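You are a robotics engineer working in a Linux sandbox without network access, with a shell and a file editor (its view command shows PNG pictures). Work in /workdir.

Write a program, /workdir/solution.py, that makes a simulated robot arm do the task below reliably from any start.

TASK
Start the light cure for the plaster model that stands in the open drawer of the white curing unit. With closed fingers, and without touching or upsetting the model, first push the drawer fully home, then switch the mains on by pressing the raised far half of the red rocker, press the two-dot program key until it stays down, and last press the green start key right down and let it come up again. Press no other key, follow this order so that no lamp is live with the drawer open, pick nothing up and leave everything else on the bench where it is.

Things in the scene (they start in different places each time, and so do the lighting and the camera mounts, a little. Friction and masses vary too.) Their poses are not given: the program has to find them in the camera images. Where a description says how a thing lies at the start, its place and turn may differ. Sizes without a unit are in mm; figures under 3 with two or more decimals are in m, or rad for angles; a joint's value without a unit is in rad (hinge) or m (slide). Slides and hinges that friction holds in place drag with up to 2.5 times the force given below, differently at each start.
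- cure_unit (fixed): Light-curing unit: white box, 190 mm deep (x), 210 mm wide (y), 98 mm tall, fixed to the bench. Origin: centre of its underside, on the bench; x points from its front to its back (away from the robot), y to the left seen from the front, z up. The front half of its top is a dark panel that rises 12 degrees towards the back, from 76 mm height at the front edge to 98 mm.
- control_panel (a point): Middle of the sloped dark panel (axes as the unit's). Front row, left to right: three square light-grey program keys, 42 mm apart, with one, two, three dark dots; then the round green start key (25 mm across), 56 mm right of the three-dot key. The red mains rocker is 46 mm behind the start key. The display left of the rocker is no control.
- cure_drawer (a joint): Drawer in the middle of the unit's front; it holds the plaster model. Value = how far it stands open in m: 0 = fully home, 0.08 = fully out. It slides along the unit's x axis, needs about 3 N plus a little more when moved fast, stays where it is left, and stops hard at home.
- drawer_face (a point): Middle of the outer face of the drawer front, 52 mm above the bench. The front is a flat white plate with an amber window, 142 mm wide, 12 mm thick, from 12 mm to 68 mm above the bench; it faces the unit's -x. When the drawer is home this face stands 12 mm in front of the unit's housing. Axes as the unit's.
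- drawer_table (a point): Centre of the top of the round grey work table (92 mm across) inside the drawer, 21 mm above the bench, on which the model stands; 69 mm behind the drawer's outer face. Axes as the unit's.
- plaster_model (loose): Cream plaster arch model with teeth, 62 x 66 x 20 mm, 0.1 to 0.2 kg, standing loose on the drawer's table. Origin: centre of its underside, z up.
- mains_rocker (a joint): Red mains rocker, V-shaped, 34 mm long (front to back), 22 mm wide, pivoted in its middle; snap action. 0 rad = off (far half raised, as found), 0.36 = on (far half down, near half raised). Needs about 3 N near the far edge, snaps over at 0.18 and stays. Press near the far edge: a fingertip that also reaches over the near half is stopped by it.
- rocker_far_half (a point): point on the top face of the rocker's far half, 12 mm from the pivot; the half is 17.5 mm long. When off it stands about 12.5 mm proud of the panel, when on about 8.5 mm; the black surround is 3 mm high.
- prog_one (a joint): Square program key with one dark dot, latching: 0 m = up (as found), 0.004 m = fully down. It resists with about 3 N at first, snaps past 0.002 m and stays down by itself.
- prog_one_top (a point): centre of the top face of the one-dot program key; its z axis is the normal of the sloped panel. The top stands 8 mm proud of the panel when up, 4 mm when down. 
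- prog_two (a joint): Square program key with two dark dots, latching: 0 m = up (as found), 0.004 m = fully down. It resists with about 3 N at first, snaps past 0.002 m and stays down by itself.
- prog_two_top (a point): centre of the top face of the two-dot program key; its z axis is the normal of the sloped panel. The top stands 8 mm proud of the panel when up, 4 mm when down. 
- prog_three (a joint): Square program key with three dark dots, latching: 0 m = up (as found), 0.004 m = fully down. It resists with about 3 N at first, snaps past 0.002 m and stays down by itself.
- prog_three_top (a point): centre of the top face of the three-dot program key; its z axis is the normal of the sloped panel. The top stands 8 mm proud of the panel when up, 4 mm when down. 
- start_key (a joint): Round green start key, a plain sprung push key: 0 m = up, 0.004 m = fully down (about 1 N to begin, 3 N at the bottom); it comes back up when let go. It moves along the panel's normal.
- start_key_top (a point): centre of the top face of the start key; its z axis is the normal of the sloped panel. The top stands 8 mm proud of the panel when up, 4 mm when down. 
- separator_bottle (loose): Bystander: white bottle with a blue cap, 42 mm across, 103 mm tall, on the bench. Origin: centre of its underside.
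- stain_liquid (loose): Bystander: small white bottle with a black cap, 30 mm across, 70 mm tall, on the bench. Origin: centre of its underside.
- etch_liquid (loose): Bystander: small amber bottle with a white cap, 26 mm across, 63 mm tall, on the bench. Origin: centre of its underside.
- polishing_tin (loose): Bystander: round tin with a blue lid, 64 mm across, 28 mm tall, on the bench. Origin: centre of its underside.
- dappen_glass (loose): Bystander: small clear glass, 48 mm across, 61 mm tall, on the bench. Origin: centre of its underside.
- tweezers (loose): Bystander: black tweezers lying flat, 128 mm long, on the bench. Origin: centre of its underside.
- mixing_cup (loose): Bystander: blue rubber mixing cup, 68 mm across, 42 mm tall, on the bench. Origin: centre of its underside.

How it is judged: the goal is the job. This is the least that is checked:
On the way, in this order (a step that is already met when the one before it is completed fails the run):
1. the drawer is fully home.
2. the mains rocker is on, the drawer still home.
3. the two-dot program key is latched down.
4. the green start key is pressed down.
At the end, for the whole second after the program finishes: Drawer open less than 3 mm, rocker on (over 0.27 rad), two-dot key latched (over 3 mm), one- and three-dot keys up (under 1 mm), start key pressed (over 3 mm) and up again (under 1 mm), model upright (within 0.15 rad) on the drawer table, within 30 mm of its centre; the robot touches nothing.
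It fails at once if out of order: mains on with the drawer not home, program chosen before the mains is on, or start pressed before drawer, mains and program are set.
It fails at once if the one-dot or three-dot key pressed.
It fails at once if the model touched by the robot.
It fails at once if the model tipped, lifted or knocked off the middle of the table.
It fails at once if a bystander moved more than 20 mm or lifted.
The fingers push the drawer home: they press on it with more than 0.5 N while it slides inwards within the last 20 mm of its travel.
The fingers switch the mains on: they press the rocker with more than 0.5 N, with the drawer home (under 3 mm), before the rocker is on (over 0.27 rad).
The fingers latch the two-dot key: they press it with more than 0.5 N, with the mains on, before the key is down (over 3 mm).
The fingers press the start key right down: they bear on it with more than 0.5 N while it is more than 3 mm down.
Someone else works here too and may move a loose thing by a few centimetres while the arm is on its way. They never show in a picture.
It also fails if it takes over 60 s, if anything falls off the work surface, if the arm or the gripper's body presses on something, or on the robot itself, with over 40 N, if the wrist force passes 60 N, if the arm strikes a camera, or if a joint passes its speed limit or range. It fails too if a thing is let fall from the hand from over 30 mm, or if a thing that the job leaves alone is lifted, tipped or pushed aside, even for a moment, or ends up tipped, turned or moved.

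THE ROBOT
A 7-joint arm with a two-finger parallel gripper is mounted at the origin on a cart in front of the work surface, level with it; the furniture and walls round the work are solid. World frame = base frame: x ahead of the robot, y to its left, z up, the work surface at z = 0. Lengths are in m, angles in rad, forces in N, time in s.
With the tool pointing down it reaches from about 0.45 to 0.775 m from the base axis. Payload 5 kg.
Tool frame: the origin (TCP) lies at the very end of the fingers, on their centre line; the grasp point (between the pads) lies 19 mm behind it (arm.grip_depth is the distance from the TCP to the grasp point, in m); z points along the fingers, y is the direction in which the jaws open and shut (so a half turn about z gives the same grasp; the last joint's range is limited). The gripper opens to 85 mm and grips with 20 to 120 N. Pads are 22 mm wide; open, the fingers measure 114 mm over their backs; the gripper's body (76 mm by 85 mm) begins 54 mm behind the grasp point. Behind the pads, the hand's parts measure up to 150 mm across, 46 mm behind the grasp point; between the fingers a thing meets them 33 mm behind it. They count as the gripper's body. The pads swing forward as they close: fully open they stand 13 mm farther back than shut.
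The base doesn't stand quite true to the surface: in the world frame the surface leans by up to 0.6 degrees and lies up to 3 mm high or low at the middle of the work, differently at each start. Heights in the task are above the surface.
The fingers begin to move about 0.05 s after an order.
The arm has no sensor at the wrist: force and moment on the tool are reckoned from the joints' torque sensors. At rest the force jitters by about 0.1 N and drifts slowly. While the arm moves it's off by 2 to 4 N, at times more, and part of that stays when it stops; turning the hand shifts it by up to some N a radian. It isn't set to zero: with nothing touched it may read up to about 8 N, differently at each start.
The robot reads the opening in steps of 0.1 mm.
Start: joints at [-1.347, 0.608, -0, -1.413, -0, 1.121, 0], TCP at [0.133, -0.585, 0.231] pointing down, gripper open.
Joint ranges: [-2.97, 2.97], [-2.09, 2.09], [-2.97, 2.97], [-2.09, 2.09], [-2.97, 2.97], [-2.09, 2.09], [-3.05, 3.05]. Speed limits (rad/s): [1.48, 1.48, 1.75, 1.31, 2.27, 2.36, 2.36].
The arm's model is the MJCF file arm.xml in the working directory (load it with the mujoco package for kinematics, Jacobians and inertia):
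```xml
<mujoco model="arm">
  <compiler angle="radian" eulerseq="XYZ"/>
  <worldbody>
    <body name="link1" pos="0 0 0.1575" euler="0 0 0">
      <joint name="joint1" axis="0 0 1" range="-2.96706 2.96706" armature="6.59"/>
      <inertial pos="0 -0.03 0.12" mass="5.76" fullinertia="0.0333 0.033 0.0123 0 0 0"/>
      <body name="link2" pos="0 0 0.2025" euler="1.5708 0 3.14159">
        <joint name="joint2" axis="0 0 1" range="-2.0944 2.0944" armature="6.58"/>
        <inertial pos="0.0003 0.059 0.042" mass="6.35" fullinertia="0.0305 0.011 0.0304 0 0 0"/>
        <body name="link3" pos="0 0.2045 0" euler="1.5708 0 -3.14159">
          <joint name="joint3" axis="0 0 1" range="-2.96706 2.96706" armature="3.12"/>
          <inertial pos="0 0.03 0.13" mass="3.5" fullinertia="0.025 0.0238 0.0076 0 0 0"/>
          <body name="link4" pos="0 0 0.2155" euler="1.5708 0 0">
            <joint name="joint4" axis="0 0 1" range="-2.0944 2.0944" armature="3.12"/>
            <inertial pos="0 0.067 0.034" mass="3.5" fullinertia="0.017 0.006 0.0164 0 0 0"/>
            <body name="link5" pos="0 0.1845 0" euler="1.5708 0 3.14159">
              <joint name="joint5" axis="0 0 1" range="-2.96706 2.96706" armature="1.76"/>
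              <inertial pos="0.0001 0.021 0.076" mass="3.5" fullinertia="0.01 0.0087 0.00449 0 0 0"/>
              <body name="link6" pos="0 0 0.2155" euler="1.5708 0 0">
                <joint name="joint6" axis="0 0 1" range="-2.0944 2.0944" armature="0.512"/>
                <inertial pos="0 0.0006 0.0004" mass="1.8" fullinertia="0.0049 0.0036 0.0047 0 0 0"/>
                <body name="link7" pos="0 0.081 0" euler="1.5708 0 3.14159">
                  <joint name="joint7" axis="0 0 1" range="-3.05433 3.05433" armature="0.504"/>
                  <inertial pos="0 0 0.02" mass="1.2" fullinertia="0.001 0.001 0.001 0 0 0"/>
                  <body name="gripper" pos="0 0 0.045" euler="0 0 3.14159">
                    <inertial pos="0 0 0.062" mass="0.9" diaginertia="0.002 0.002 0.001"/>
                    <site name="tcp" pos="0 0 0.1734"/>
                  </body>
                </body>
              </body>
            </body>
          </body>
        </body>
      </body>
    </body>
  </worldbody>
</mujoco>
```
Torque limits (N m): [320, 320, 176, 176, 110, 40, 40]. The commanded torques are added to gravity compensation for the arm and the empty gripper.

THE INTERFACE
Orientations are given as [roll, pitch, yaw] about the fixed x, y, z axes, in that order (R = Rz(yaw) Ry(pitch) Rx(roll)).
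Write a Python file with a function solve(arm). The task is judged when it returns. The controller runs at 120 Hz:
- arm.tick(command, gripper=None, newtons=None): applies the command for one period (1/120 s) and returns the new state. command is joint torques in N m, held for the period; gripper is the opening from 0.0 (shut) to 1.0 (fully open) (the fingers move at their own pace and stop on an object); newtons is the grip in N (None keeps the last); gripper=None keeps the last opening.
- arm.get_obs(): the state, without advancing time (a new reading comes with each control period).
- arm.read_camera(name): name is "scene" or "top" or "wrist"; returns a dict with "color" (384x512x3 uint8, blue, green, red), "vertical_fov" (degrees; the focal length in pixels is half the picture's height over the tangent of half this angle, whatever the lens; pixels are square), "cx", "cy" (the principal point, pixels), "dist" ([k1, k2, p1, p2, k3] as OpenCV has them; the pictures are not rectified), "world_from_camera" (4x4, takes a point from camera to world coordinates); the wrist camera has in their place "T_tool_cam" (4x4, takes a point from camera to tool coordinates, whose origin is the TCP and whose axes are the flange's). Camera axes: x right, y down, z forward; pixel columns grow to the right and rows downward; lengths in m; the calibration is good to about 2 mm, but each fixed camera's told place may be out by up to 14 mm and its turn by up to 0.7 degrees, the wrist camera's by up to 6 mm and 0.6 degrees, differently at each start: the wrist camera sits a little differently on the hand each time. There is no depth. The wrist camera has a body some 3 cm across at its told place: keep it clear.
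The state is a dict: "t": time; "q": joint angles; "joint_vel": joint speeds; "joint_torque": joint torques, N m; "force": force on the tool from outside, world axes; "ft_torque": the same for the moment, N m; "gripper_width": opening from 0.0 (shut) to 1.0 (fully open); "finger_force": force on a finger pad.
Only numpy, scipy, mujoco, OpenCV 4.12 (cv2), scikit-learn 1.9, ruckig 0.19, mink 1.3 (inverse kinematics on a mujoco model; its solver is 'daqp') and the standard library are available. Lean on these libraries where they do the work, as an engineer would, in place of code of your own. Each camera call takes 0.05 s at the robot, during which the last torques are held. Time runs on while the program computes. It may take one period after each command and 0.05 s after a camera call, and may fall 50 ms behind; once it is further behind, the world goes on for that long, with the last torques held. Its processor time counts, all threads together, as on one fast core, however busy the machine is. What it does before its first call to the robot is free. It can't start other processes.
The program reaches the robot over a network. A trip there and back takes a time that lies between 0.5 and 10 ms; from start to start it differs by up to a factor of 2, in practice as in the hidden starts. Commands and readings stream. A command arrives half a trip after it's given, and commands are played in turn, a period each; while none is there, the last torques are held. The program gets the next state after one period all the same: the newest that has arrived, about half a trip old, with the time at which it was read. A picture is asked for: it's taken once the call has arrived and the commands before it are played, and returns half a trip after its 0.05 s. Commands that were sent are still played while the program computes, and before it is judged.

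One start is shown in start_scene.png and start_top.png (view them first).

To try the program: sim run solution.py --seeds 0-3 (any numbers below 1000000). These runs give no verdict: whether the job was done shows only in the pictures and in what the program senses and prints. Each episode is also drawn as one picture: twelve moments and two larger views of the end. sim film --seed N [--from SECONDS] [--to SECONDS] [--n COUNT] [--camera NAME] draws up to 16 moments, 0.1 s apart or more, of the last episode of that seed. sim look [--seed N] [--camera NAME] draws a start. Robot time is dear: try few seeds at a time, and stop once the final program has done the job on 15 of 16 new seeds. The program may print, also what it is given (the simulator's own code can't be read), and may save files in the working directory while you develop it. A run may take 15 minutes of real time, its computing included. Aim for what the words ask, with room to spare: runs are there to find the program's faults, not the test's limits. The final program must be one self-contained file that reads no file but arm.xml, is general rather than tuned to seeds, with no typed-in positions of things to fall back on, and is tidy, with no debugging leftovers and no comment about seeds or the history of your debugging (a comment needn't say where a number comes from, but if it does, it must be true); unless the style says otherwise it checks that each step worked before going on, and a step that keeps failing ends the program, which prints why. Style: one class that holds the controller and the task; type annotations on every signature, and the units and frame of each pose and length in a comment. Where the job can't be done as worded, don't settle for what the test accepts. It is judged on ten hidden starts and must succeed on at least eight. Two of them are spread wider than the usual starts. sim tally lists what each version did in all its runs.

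View /workdir/start_scene.png

View /workdir/start_top.png

```bash
cd /workdir; ls -la; sim --help; sim run --help; sim look --help; sim film --help; nproc; python -V
```

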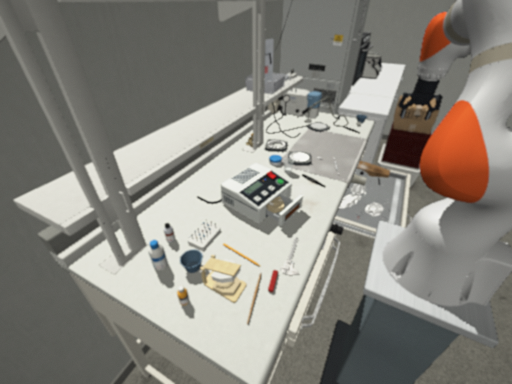

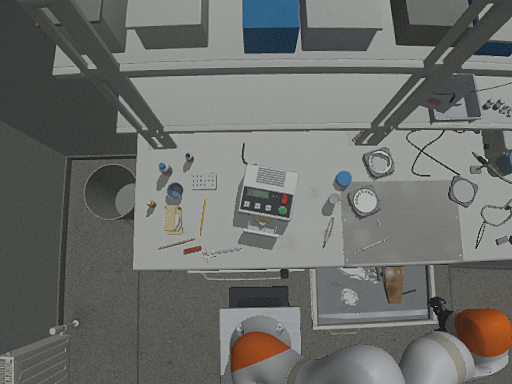

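```text
total 604
drwxr-xr-x  3 agent agent   4096 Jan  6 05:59 .
drwxr-xr-x 23 root  root    4096 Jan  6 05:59 ..
-rw-r--r--  1 agent agent   2247 Jan  1  1970 arm.xml
drwxr-xr-x  2 agent agent   4096 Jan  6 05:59 pics
-rw-r--r--  1 agent agent 266889 Jan  1  1970 start_scene.png
-rw-r--r--  1 agent agent 331590 Jan  1  1970 start_top.png
usage: sim [-h] {run,look,film,tally} ...

positional arguments:
  {run,look,film,tally}

options:
  -h, --help            show this help message and exit
usage: sim run [-h] [--seeds SEEDS] [--film] program

positional arguments:
  program

options:
  -h, --help     show this help message and exit
  --seeds SEEDS
  --film
usage: sim look [-h] [--seed SEED] [--camera CAMERA]

options:
  -h, --help       show this help message and exit
  --seed SEED
  --camera CAMERA
usage: sim film [-h] [--seed SEED] [--from START] [--to STOP] [--n N]
                [--camera CAMERA]

options:
  -h, --help       show this help message and exit
  --seed SEED
  --from START
  --to STOP
  --n N
  --camera CAMERA
4
Python 3.13.15
```

```bash
cd /workdir; ls pics; for s in 1 2 3 4 5 6; do sim look --seed $s --camera top; done; sim look --seed 1 --camera wrist; sim look --seed 1;  ls -R pics; sim tally
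```

```text
picture: /workdir/pics/look_1.png
picture: /workdir/pics/look_2.png
picture: /workdir/pics/look_3.png
picture: /workdir/pics/look_4.png
picture: /workdir/pics/look_5.png
picture: /workdir/pics/look_6.png
picture: /workdir/pics/look_7.png
picture: /workdir/pics/look_8.png
pics:
look_1.png
look_2.png
look_3.png
look_4.png
look_5.png
look_6.png
look_7.png
look_8.png
no runs yet
```

```bash
cd /workdir; python -c "
import cv2,numpy as np
ims=[cv2.imread(f'pics/look_{i}.png') for i in range(1,9)]
print([i.shape for i in ims])
cv2.imwrite('m.png',np.vstack([np.hstack(ims[0:3]),np.hstack(ims[3:6])]))
cv2.imwrite('m2.png',np.hstack(ims[6:8]))
"
```

View /workdir/m.png

View /workdir/m2.png

```text
[(384, 512, 3), (384, 512, 3), (384, 512, 3), (384, 512, 3), (384, 512, 3), (384, 512, 3), (384, 512, 3), (384, 512, 3)]
```

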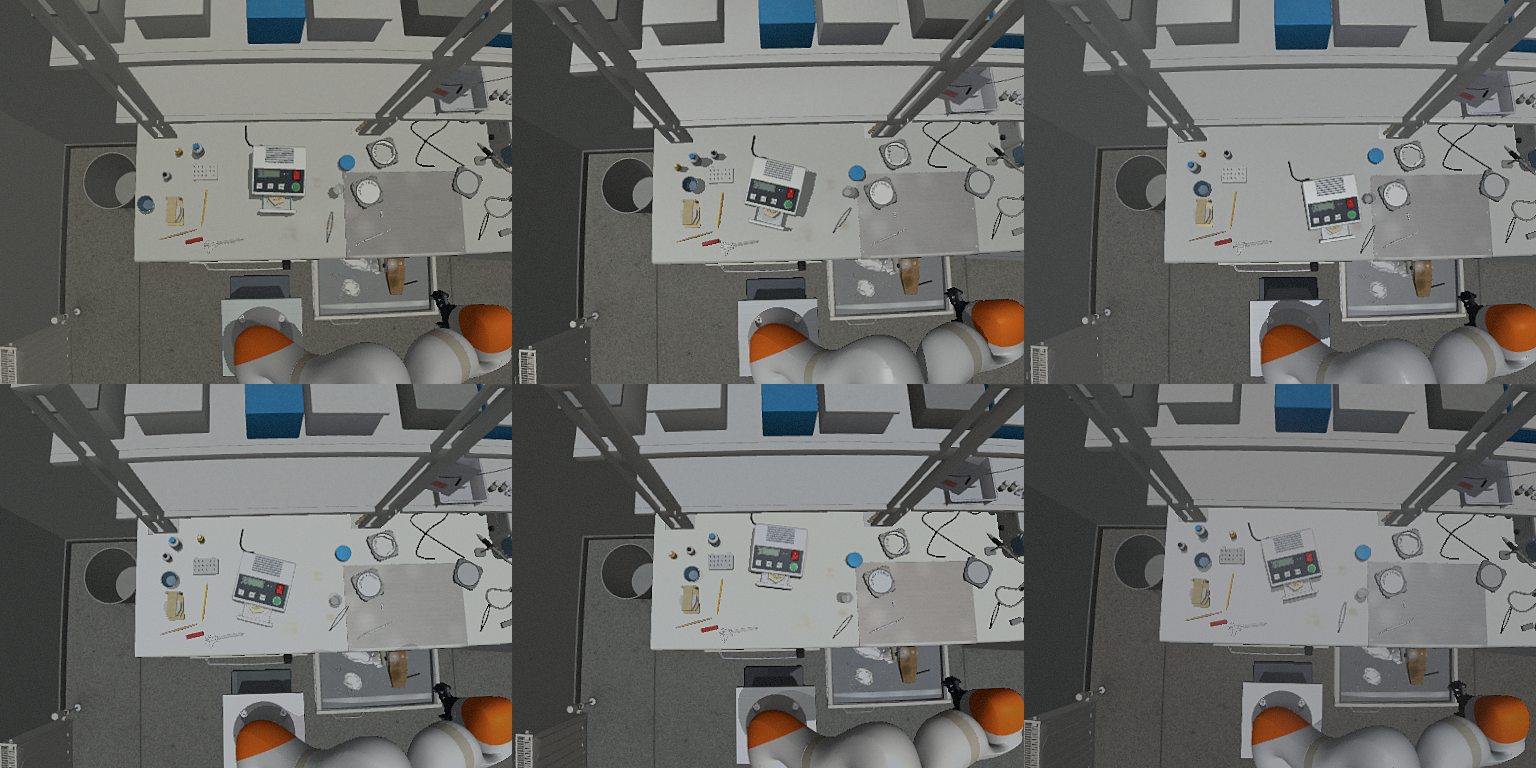

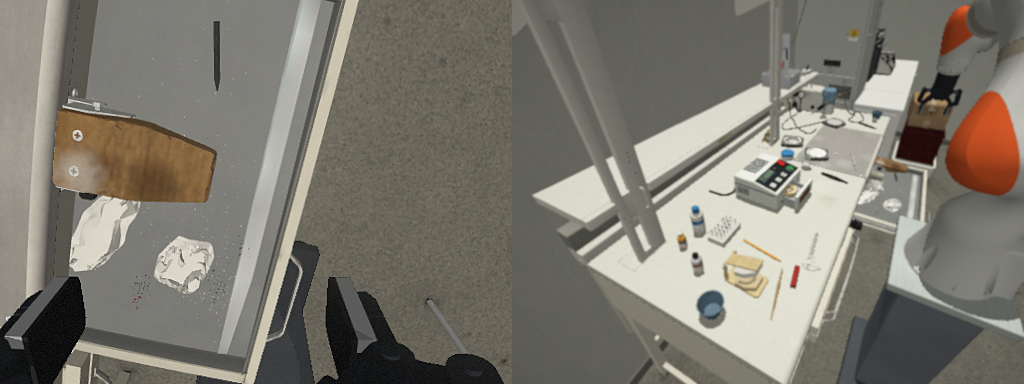

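```bash
cd /workdir; mkdir -p dev; cat > dev/probe0.py <<'E'
import numpy as np, pickle, time
def solve(arm):
    np.set_printoptions(precision=4,suppress=True)
    o=arm.get_obs(); print(o); print(arm.grip_depth, [a for a in dir(arm) if not a.startswith('_')])
    d={}
    for n in ['top','scene','wrist']:
        c=arm.read_camera(n); d[n]=c
        print(n,{k:v for k,v in c.items() if k!='color'})
    q0=np.array(o['q'])
    for i in range(100):
        o=arm.tick(300*(q0-o['q'])*np.array([1,1,1,1,.5,.2,.2])-20*np.array(o['joint_vel'])*np.array([1,1,1,1,.5,.2,.2]),gripper=0.0)
        if i%10==0: print(o['t'],o['gripper_width'],o['force'],o['joint_vel'],o['q']-q0)
    d['wrist2']=arm.read_camera('wrist')
    pickle.dump(d,open('dev/p0.pkl','wb'))
E
sim run dev/probe0.py --seeds 1
```

```text
seed 1: ran (2.36 s)
  peaks (forces smoothed over 0.04 s; joint_speed as a share of its limit): {'wrist_N': 0.39, 'joint_speed': 0.01}
  printed:
    {'t': 0.0, 'q': array([-1.347 ,  0.6084,  0.    , -1.4136,  0.    ,  1.1206, -0.    ]), 'joint_vel': array([-0.0006, -0.    ,  0.0008,  0.0006,  0.0004,  0.0006,  0.0003]), 'joint_torque': array([  0.885 , -58.8359,   0.0629,  23.3863,  -0.5362,   0.3628,
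             0.0192]), 'force': array([-0.0381, -2.9429, -0.9221]), 'ft_torque': array([ 0.0066, -0.0167,  0.017 ]), 'finger_force': 0.0, 'gripper_width': 1.000117096018735}
    0.0187 ['Unreachable', 'get_obs', 'grip_depth', 'read_camera', 'tick']
    top {'vertical_fov': 55.63537646331176, 'cx': 258.2911582904381, 'cy': 191.85645866425332, 'dist': array([-0.1023,  0.    ,  0.    ,  0.    ,  0.    ]), 'world_from_camera': array([[-0.0189, -0.9926,  0.1201,  0.3879],
           [-0.9998,  0.0189, -0.0013,  0.0238],
           [-0.0009, -0.1201, -0.9928,  1.4629],
           [ 0.    ,  0.    ,  0.    ,  1.    ]])}
    scene {'vertical_fov': 72.8715692645705, 'cx': 254.2637661273165, 'cy': 188.48154001651375, 'dist': array([0.0168, 0.    , 0.    , 0.    , 0.    ]), 'world_from_camera': array([[-0.8834, -0.2819,  0.3743,  0.2569],
           [-0.4685,  0.5297, -0.707 ,  0.6948],
           [ 0.001 , -0.8   , -0.6001,  0.6404],
           [ 0.    ,  0.    ,  0.    ,  1.    ]])}
    wrist {'vertical_fov': 48.4104670323141, 'cx': 254.01333948524336, 'cy': 191.2534678408812, 'dist': array([-0.1132,  0.    ,  0.    ,  0.    ,  0.    ]), 'T_tool_cam': array([[-0.0007, -0.9528, -0.3037,  0.0779],
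           [ 1.    , -0.0003, -0.0014,  0.0145],
           [ 0.0012, -0.3037,  0.9528, -0.1424],
           [ 0.    ,  0.    ,  0.    ,  1.    ]])}
    0.175 1.000117096018735 [-0.0492 -2.9899 -1.0887] [ 0.0001  0.0001  0.0003  0.0006  0.0001 -0.0007  0.    ] [ 0.      0.      0.      0.0001 -0.     -0.     -0.    ]
    0.2583 0.9605386416861825 [-0.1954 -2.8066 -1.1091] [-0.0001 -0.0002  0.      0.     -0.0001  0.0005  0.    ] [-0. -0. -0.  0. -0.  0.  0.]
    0.3417 0.8311475409836063 [ 0.0747 -2.9542 -0.823 ] [ 0.     -0.0001 -0.0005  0.0005  0.0002  0.0005 -0.0003] [ 0.      0.      0.      0.0001 -0.     -0.      0.    ]
    0.425 0.6911007025761123 [-0.1121 -2.734  -1.1075] [ 0.0004  0.      0.0003 -0.0009  0.0004  0.0001  0.0002] [ 0. -0. -0.  0.  0. -0.  0.]
    0.5083 0.5449648711943793 [-0.0127 -2.6497 -0.7899] [ 0.0001 -0.0003  0.0002 -0.0003  0.      0.0002 -0.0003] [ 0. -0. -0. -0. -0. -0. -0.]
    0.5917 0.39274004683840746 [-0.1588 -2.9377 -0.9742] [0.     0.0001 0.0002 0.0003 0.0002 0.0003 0.0007] [ 0.  0.  0.  0.  0. -0. -0.]
    0.675 0.2359484777517564 [-0.1682 -2.8481 -0.9705] [ 0.0003  0.0009  0.0004  0.0008  0.0003 -0.      0.0004] [ 0.      0.0001  0.0001  0.     -0.     -0.     -0.    ]
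    0.7583 0.08372365339578453 [-0.2937 -2.7847 -1.0506] [ 0.0001  0.0003  0.0001  0.0002  0.0001 -0.0001 -0.0008] [ 0.      0.0001  0.     -0.     -0.     -0.     -0.    ]
    0.8417 0.0 [ 0.0312 -2.8764 -0.8271] [ 0.0001 -0.0005 -0.0012  0.0005  0.0001 -0.0003  0.0004] [ 0.  0. -0.  0. -0.  0.  0.]
    0.925 0.0 [-0.1764 -2.7497 -0.8908] [-0.0002  0.0001  0.0004  0.0001 -0.0001 -0.0006 -0.0003] [ 0.      0.     -0.     -0.     -0.     -0.0001 -0.    ]
seed 1 drawn, picture: /workdir/pics/film_1_1.png
1 run
```

```bash
cd /workdir; mkdir -p dev/tops; for s in $(seq 1 40); do p=$(sim look --seed $s --camera top | awk '{print $2}'); mv $p dev/tops/$s.png; done; python -c "
import cv2,numpy as np
ims=[cv2.resize(cv2.imread(f'dev/tops/{i}.png')[110:280,200:370],None,fx=1.3,fy=1.3,interpolation=cv2.INTER_CUBIC) for i in range(1,41)]
cv2.imwrite('m.png',np.vstack([np.hstack(ims[8*i:8*i+8]) for i in range(5)]))
import pickle
d=pickle.load(open('dev/p0.pkl','rb'))
cv2.imwrite('m2.png',np.hstack([cv2.resize(d[k]['color'],None,fx=2,fy=2,interpolation=cv2.INTER_CUBIC) for k in ['scene','top']]))
cv2.imwrite('m3.png',cv2.resize(d['wrist2']['color'],None,fx=2,fy=2,interpolation=cv2.INTER_CUBIC))
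"
```

View /workdir/m.png

View /workdir/m2.png

View /workdir/m3.png

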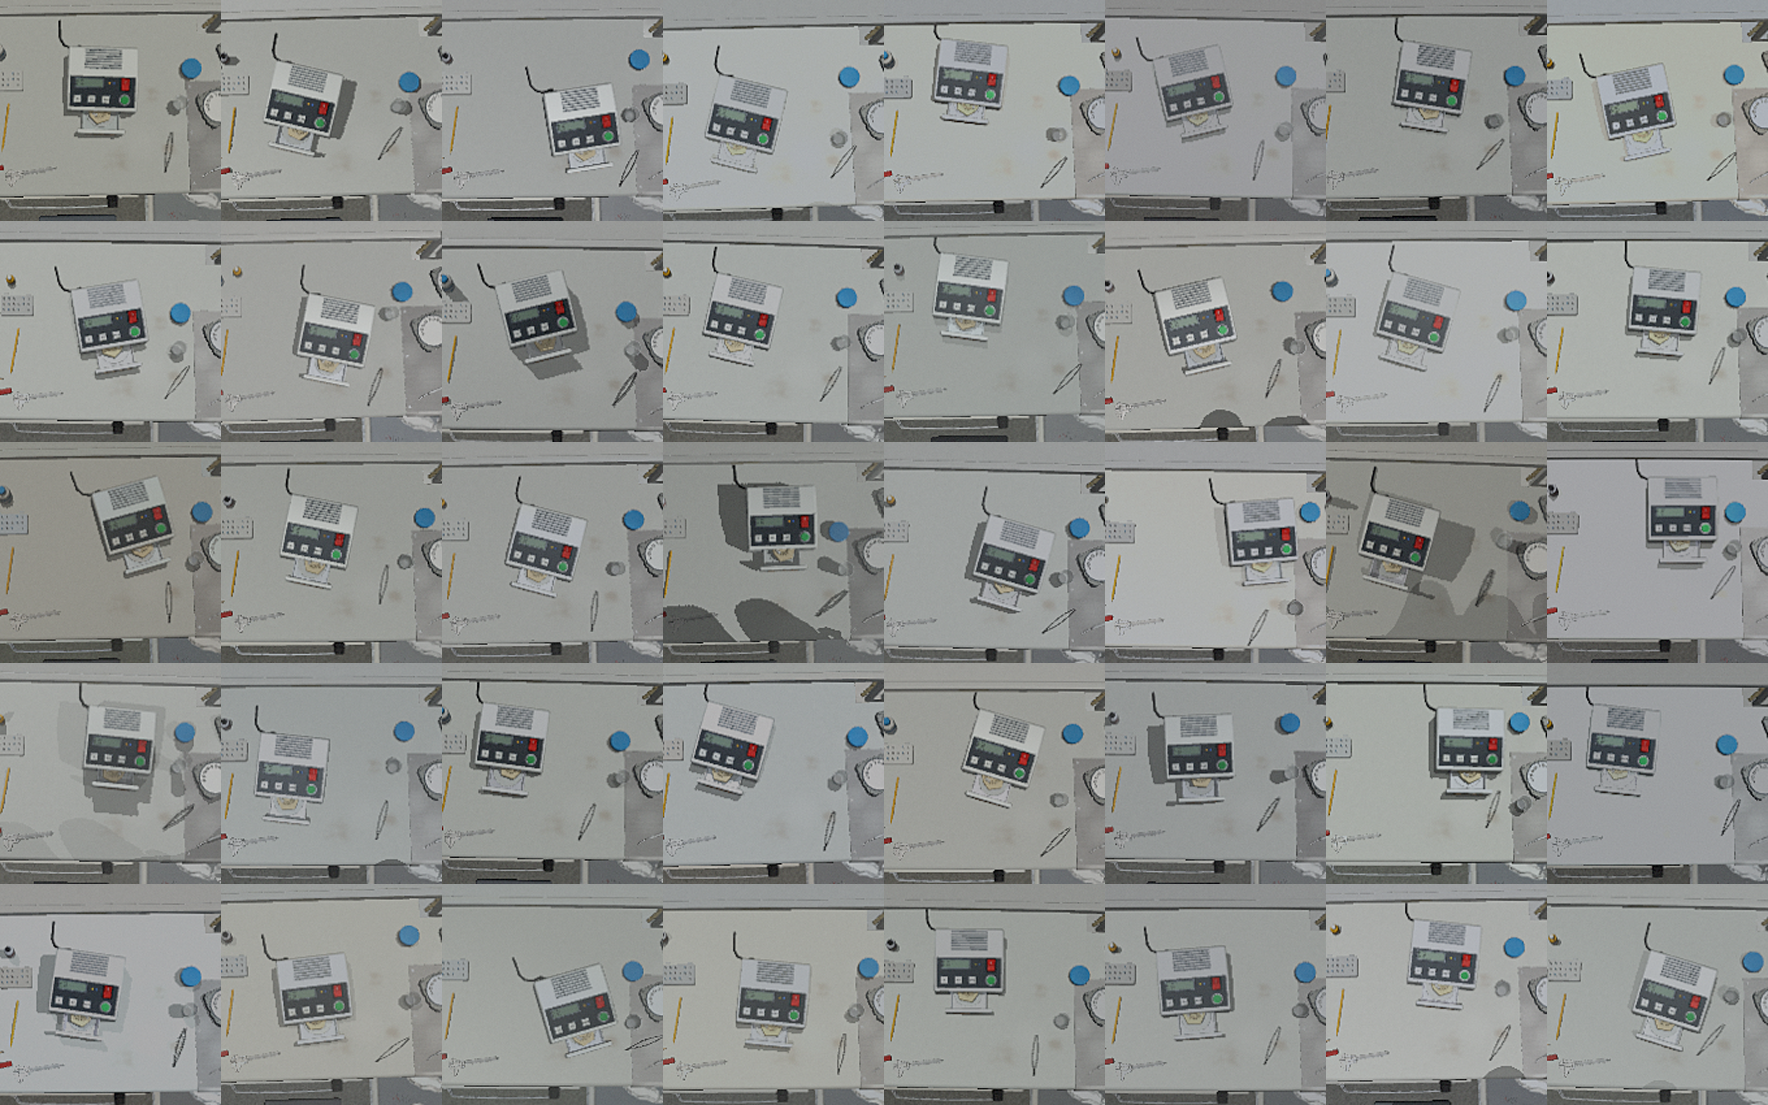

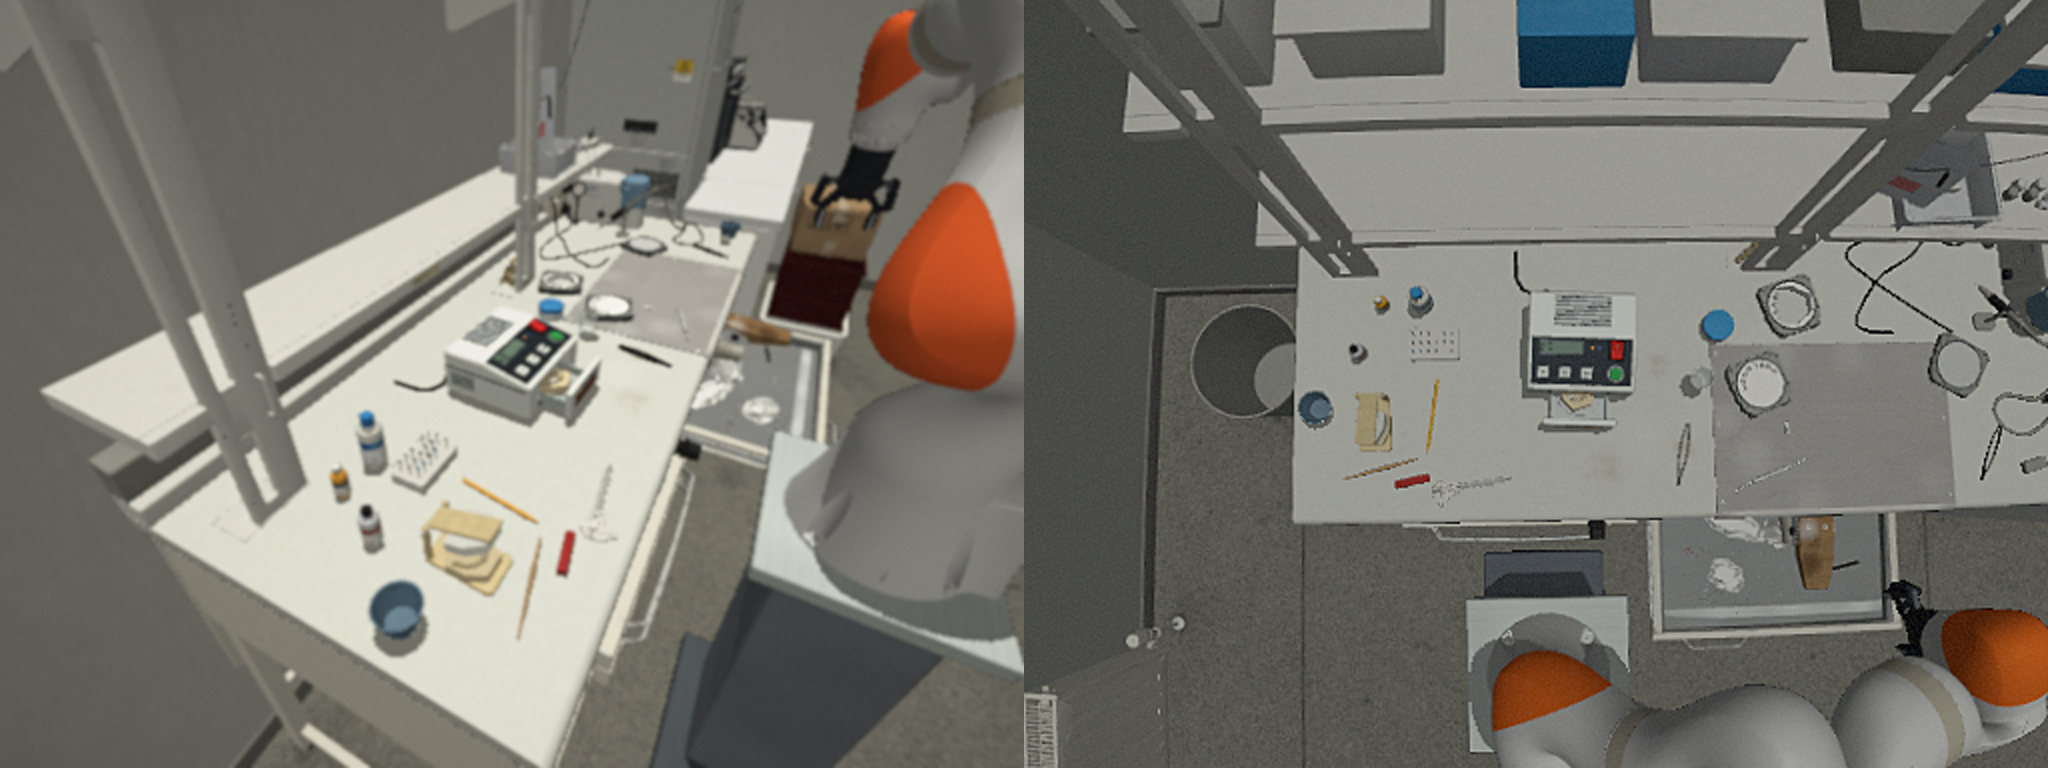

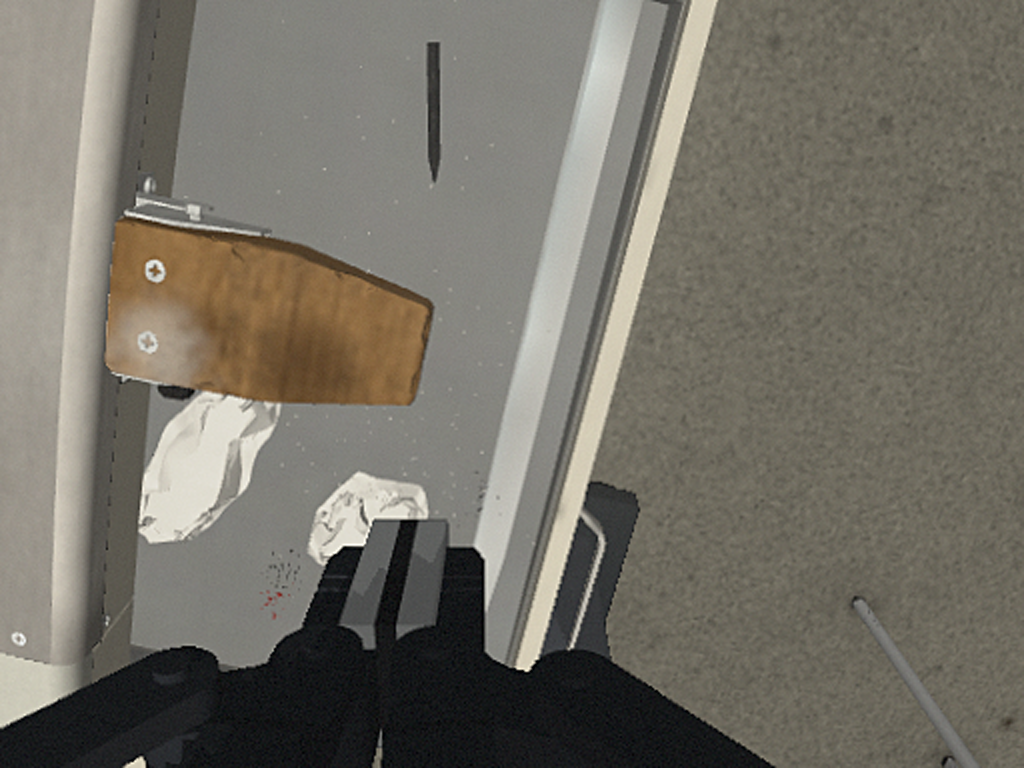

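```bash
cd /workdir; cat > dev/survey.py <<'E'
import cv2,numpy as np,pickle
np.set_printoptions(precision=3,suppress=True)
d=pickle.load(open('dev/p0.pkl','rb'))
def ray(c,uv):
    f=192/np.tan(np.radians(c['vertical_fov']/2));K=np.array([[f,0,c['cx']],[0,f,c['cy']],[0,0,1]])
    x=cv2.undistortPoints(np.array([[uv]],float),K,c['dist'])[0,0]
    T=c['world_from_camera'];return T[:3,3],T[:3,:3]@np.r_[x,1]
def tri(a,b):
    o1,d1=ray(d['scene'],np.array(a)/2);o2,d2=ray(d['top'],(np.array(b)-[1024,0])/2)
    s=np.linalg.lstsq(np.c_[d1,-d2],o2-o1,rcond=None)[0];return o1+s[0]*d1,o2+s[1]*d2
print('shelf corner',tri((150,445),(1257,243)),tri((45,390),(1262,128)))
print('green',tri((555,338),(1615,373)),'red',tri((538,326),(1617,350)))
def pl(uv,z):
    o,r=ray(d['top'],uv);return o+r*(z-o[2])/r[2]
print('posts',pl((165,136),0),pl((367,132),0), 'edge',pl((280,260),0))
for s in range(1,41):
    im=cv2.imread(f'dev/tops/{s}.png');h=cv2.cvtColor(im,cv2.COLOR_BGR2HSV)
    def bl(m):
        m=m.astype('u1');m[:140]=0;m[250:]=0;m[:,:230]=0;m[:,380:]=0
        n,l,st,c=cv2.connectedComponentsWithStats(m);i=1+np.argmax(st[1:,4]);return c[i],st[i,4]
    g,ga=bl((abs(h[...,0]-68.)<15)&(h[...,1]>110)&(h[...,2]>60));r,ra=bl(((h[...,0]<8)|(h[...,0]>172))&(h[...,1]>130)&(h[...,2]>60))
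    G=pl(g,.089);R=pl(r,.1);yaw=np.arctan2(*(R-G)[[1,0]])
    ex=np.array([np.cos(yaw),np.sin(yaw),0]);ey=np.array([-ex[1],ex[0],0])
    F=G+ey*.07-ex*(.025+.012+.075)
    print(s,G,R,ga,ra,round(np.degrees(yaw)),F[:2],round(np.hypot(*F[:2]),3))
E
python dev/survey.py
```

```text
shelf corner (array([0.792, 0.514, 0.24 ]), array([0.795, 0.518, 0.243])) (array([1.008, 0.51 , 0.233]), array([1.015, 0.521, 0.241]))
green (array([ 0.583, -0.118,  0.084]), array([ 0.573, -0.121,  0.083])) red (array([ 0.623, -0.122,  0.098]), array([ 0.615, -0.125,  0.097]))
posts [ 0.807  0.406 -0.   ] [ 0.808 -0.438  0.   ] edge [ 0.29  -0.059  0.   ]
1 [ 0.571 -0.12   0.089] [ 0.616 -0.122  0.1  ] 26 66 -3 [ 0.463 -0.044] 0.465
2 [ 0.507 -0.043  0.089] [ 0.548 -0.053  0.1  ] 24 56 -13 [0.414 0.051] 0.417
3 [ 0.463 -0.239  0.089] [ 0.507 -0.233  0.1  ] 24 60 7 [ 0.343 -0.184] 0.389
4 [ 0.459 -0.044  0.089] [ 0.501 -0.056  0.1  ] 26 61 -15 [0.368 0.052] 0.372
5 [ 0.589 -0.065  0.089] [ 0.631 -0.072  0.1  ] 23 54 -9 [0.489 0.021] 0.49
6 [ 0.582 -0.089  0.089] [ 0.624 -0.081  0.1  ] 21 46 11 [ 0.458 -0.041] 0.46
7 [ 0.569 -0.123  0.089] [ 0.612 -0.131  0.1  ] 25 61 -11 [ 0.472 -0.033] 0.473
8 [ 0.525 -0.09   0.089] [ 0.568 -0.082  0.1  ] 22 58 10 [ 0.402 -0.041] 0.404
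9 [ 0.539 -0.149  0.089] [ 0.583 -0.142  0.1  ] 23 59 9 [ 0.418 -0.097] 0.429
10 [ 0.474 -0.141  0.089] [ 0.515 -0.151  0.1  ] 21 52 -13 [ 0.38  -0.048] 0.383
11 [ 0.568 -0.11   0.089] [ 0.611 -0.099  0.1  ] 26 58 14 [ 0.442 -0.071] 0.448
12 [ 0.533 -0.037  0.089] [ 0.574 -0.048  0.1  ] 22 61 -15 [0.442 0.059] 0.446
13 [ 0.602 -0.065  0.089] [ 0.647 -0.073  0.1  ] 22 46 -9 [0.503 0.022] 0.503
14 [ 0.546 -0.098  0.089] [ 0.589 -0.089  0.1  ] 26 56 11 [ 0.423 -0.051] 0.426
15 [ 0.525 -0.068  0.089] [ 0.567 -0.083  0.1  ] 23 46 -19 [0.442 0.035] 0.444
16 [ 0.568 -0.159  0.089] [ 0.611 -0.164  0.1  ] 26 62 -7 [ 0.465 -0.077] 0.471
17 [ 0.611 -0.229  0.089] [ 0.653 -0.218  0.1  ] 24 57 14 [ 0.485 -0.188] 0.52
18 [ 0.535 -0.091  0.089] [ 0.578 -0.101  0.1  ] 23 59 -13 [0.442 0.003] 0.443
19 [ 0.499 -0.106  0.089] [ 0.541 -0.118  0.1  ] 21 56 -17 [ 0.412 -0.006] 0.412
20 [ 0.586 -0.171  0.089] [ 0.629 -0.171  0.1  ] 25 52 1 [ 0.474 -0.102] 0.485
21 [ 0.46  -0.178  0.089] [ 0.501 -0.191  0.1  ] 24 57 -18 [ 0.376 -0.076] 0.383
22 [ 0.548 -0.287  0.089] [ 0.59  -0.285  0.1  ] 22 59 3 [ 0.432 -0.224] 0.486
23 [ 0.529 -0.014  0.089] [ 0.569 -0.026  0.1  ] 24 54 -16 [0.441 0.084] 0.449
24 [ 0.611 -0.221  0.089] [ 0.656 -0.223  0.1  ] 24 58 -2 [ 0.502 -0.147] 0.523
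25 [ 0.577 -0.165  0.089] [ 0.618 -0.171  0.1  ] 22 53 -9 [ 0.477 -0.078] 0.483
26 [ 0.496 -0.017  0.089] [ 0.54  -0.023  0.1  ] 22 48 -7 [0.394 0.067] 0.4
27 [ 0.584 -0.015  0.089] [ 0.626 -0.021  0.1  ] 24 60 -9 [0.484 0.072] 0.489
28 [ 0.567 -0.004  0.089] [ 0.609 -0.016  0.1  ] 25 58 -17 [0.48  0.095] 0.489
29 [ 0.54  -0.15   0.089] [ 0.581 -0.164  0.1  ] 23 60 -18 [ 0.456 -0.048] 0.459
30 [ 0.566 -0.098  0.089] [ 0.609 -0.098  0.1  ] 22 59 0 [ 0.454 -0.028] 0.455
31 [ 0.58  -0.242  0.089] [ 0.623 -0.246  0.1  ] 21 59 -4 [ 0.473 -0.164] 0.501
32 [ 0.579 -0.037  0.089] [ 0.623 -0.043  0.1  ] 26 60 -8 [0.479 0.049] 0.481
33 [ 0.505 -0.062  0.089] [ 0.547 -0.068  0.1  ] 27 57 -9 [0.405 0.024] 0.406
34 [ 0.506 -0.098  0.089] [ 0.549 -0.095  0.1  ] 21 44 4 [ 0.39  -0.035] 0.392
35 [ 0.473 -0.225  0.089] [ 0.515 -0.215  0.1  ] 22 41 13 [ 0.348 -0.183] 0.393
36 [ 0.479 -0.135  0.089] [ 0.522 -0.14   0.1  ] 23 49 -7 [ 0.377 -0.051] 0.38
37 [ 0.583 -0.069  0.089] [ 0.627 -0.069  0.1  ] 22 60 -1 [0.472 0.002] 0.472
38 [ 0.529 -0.083  0.089] [ 0.572 -0.08   0.1  ] 22 48 3 [ 0.413 -0.019] 0.414
39 [ 0.596 -0.162  0.089] [ 0.639 -0.168  0.1  ] 22 60 -8 [ 0.495 -0.077] 0.501
40 [ 0.474 -0.172  0.089] [ 0.517 -0.186  0.1  ] 23 53 -19 [ 0.39 -0.07] 0.396
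```

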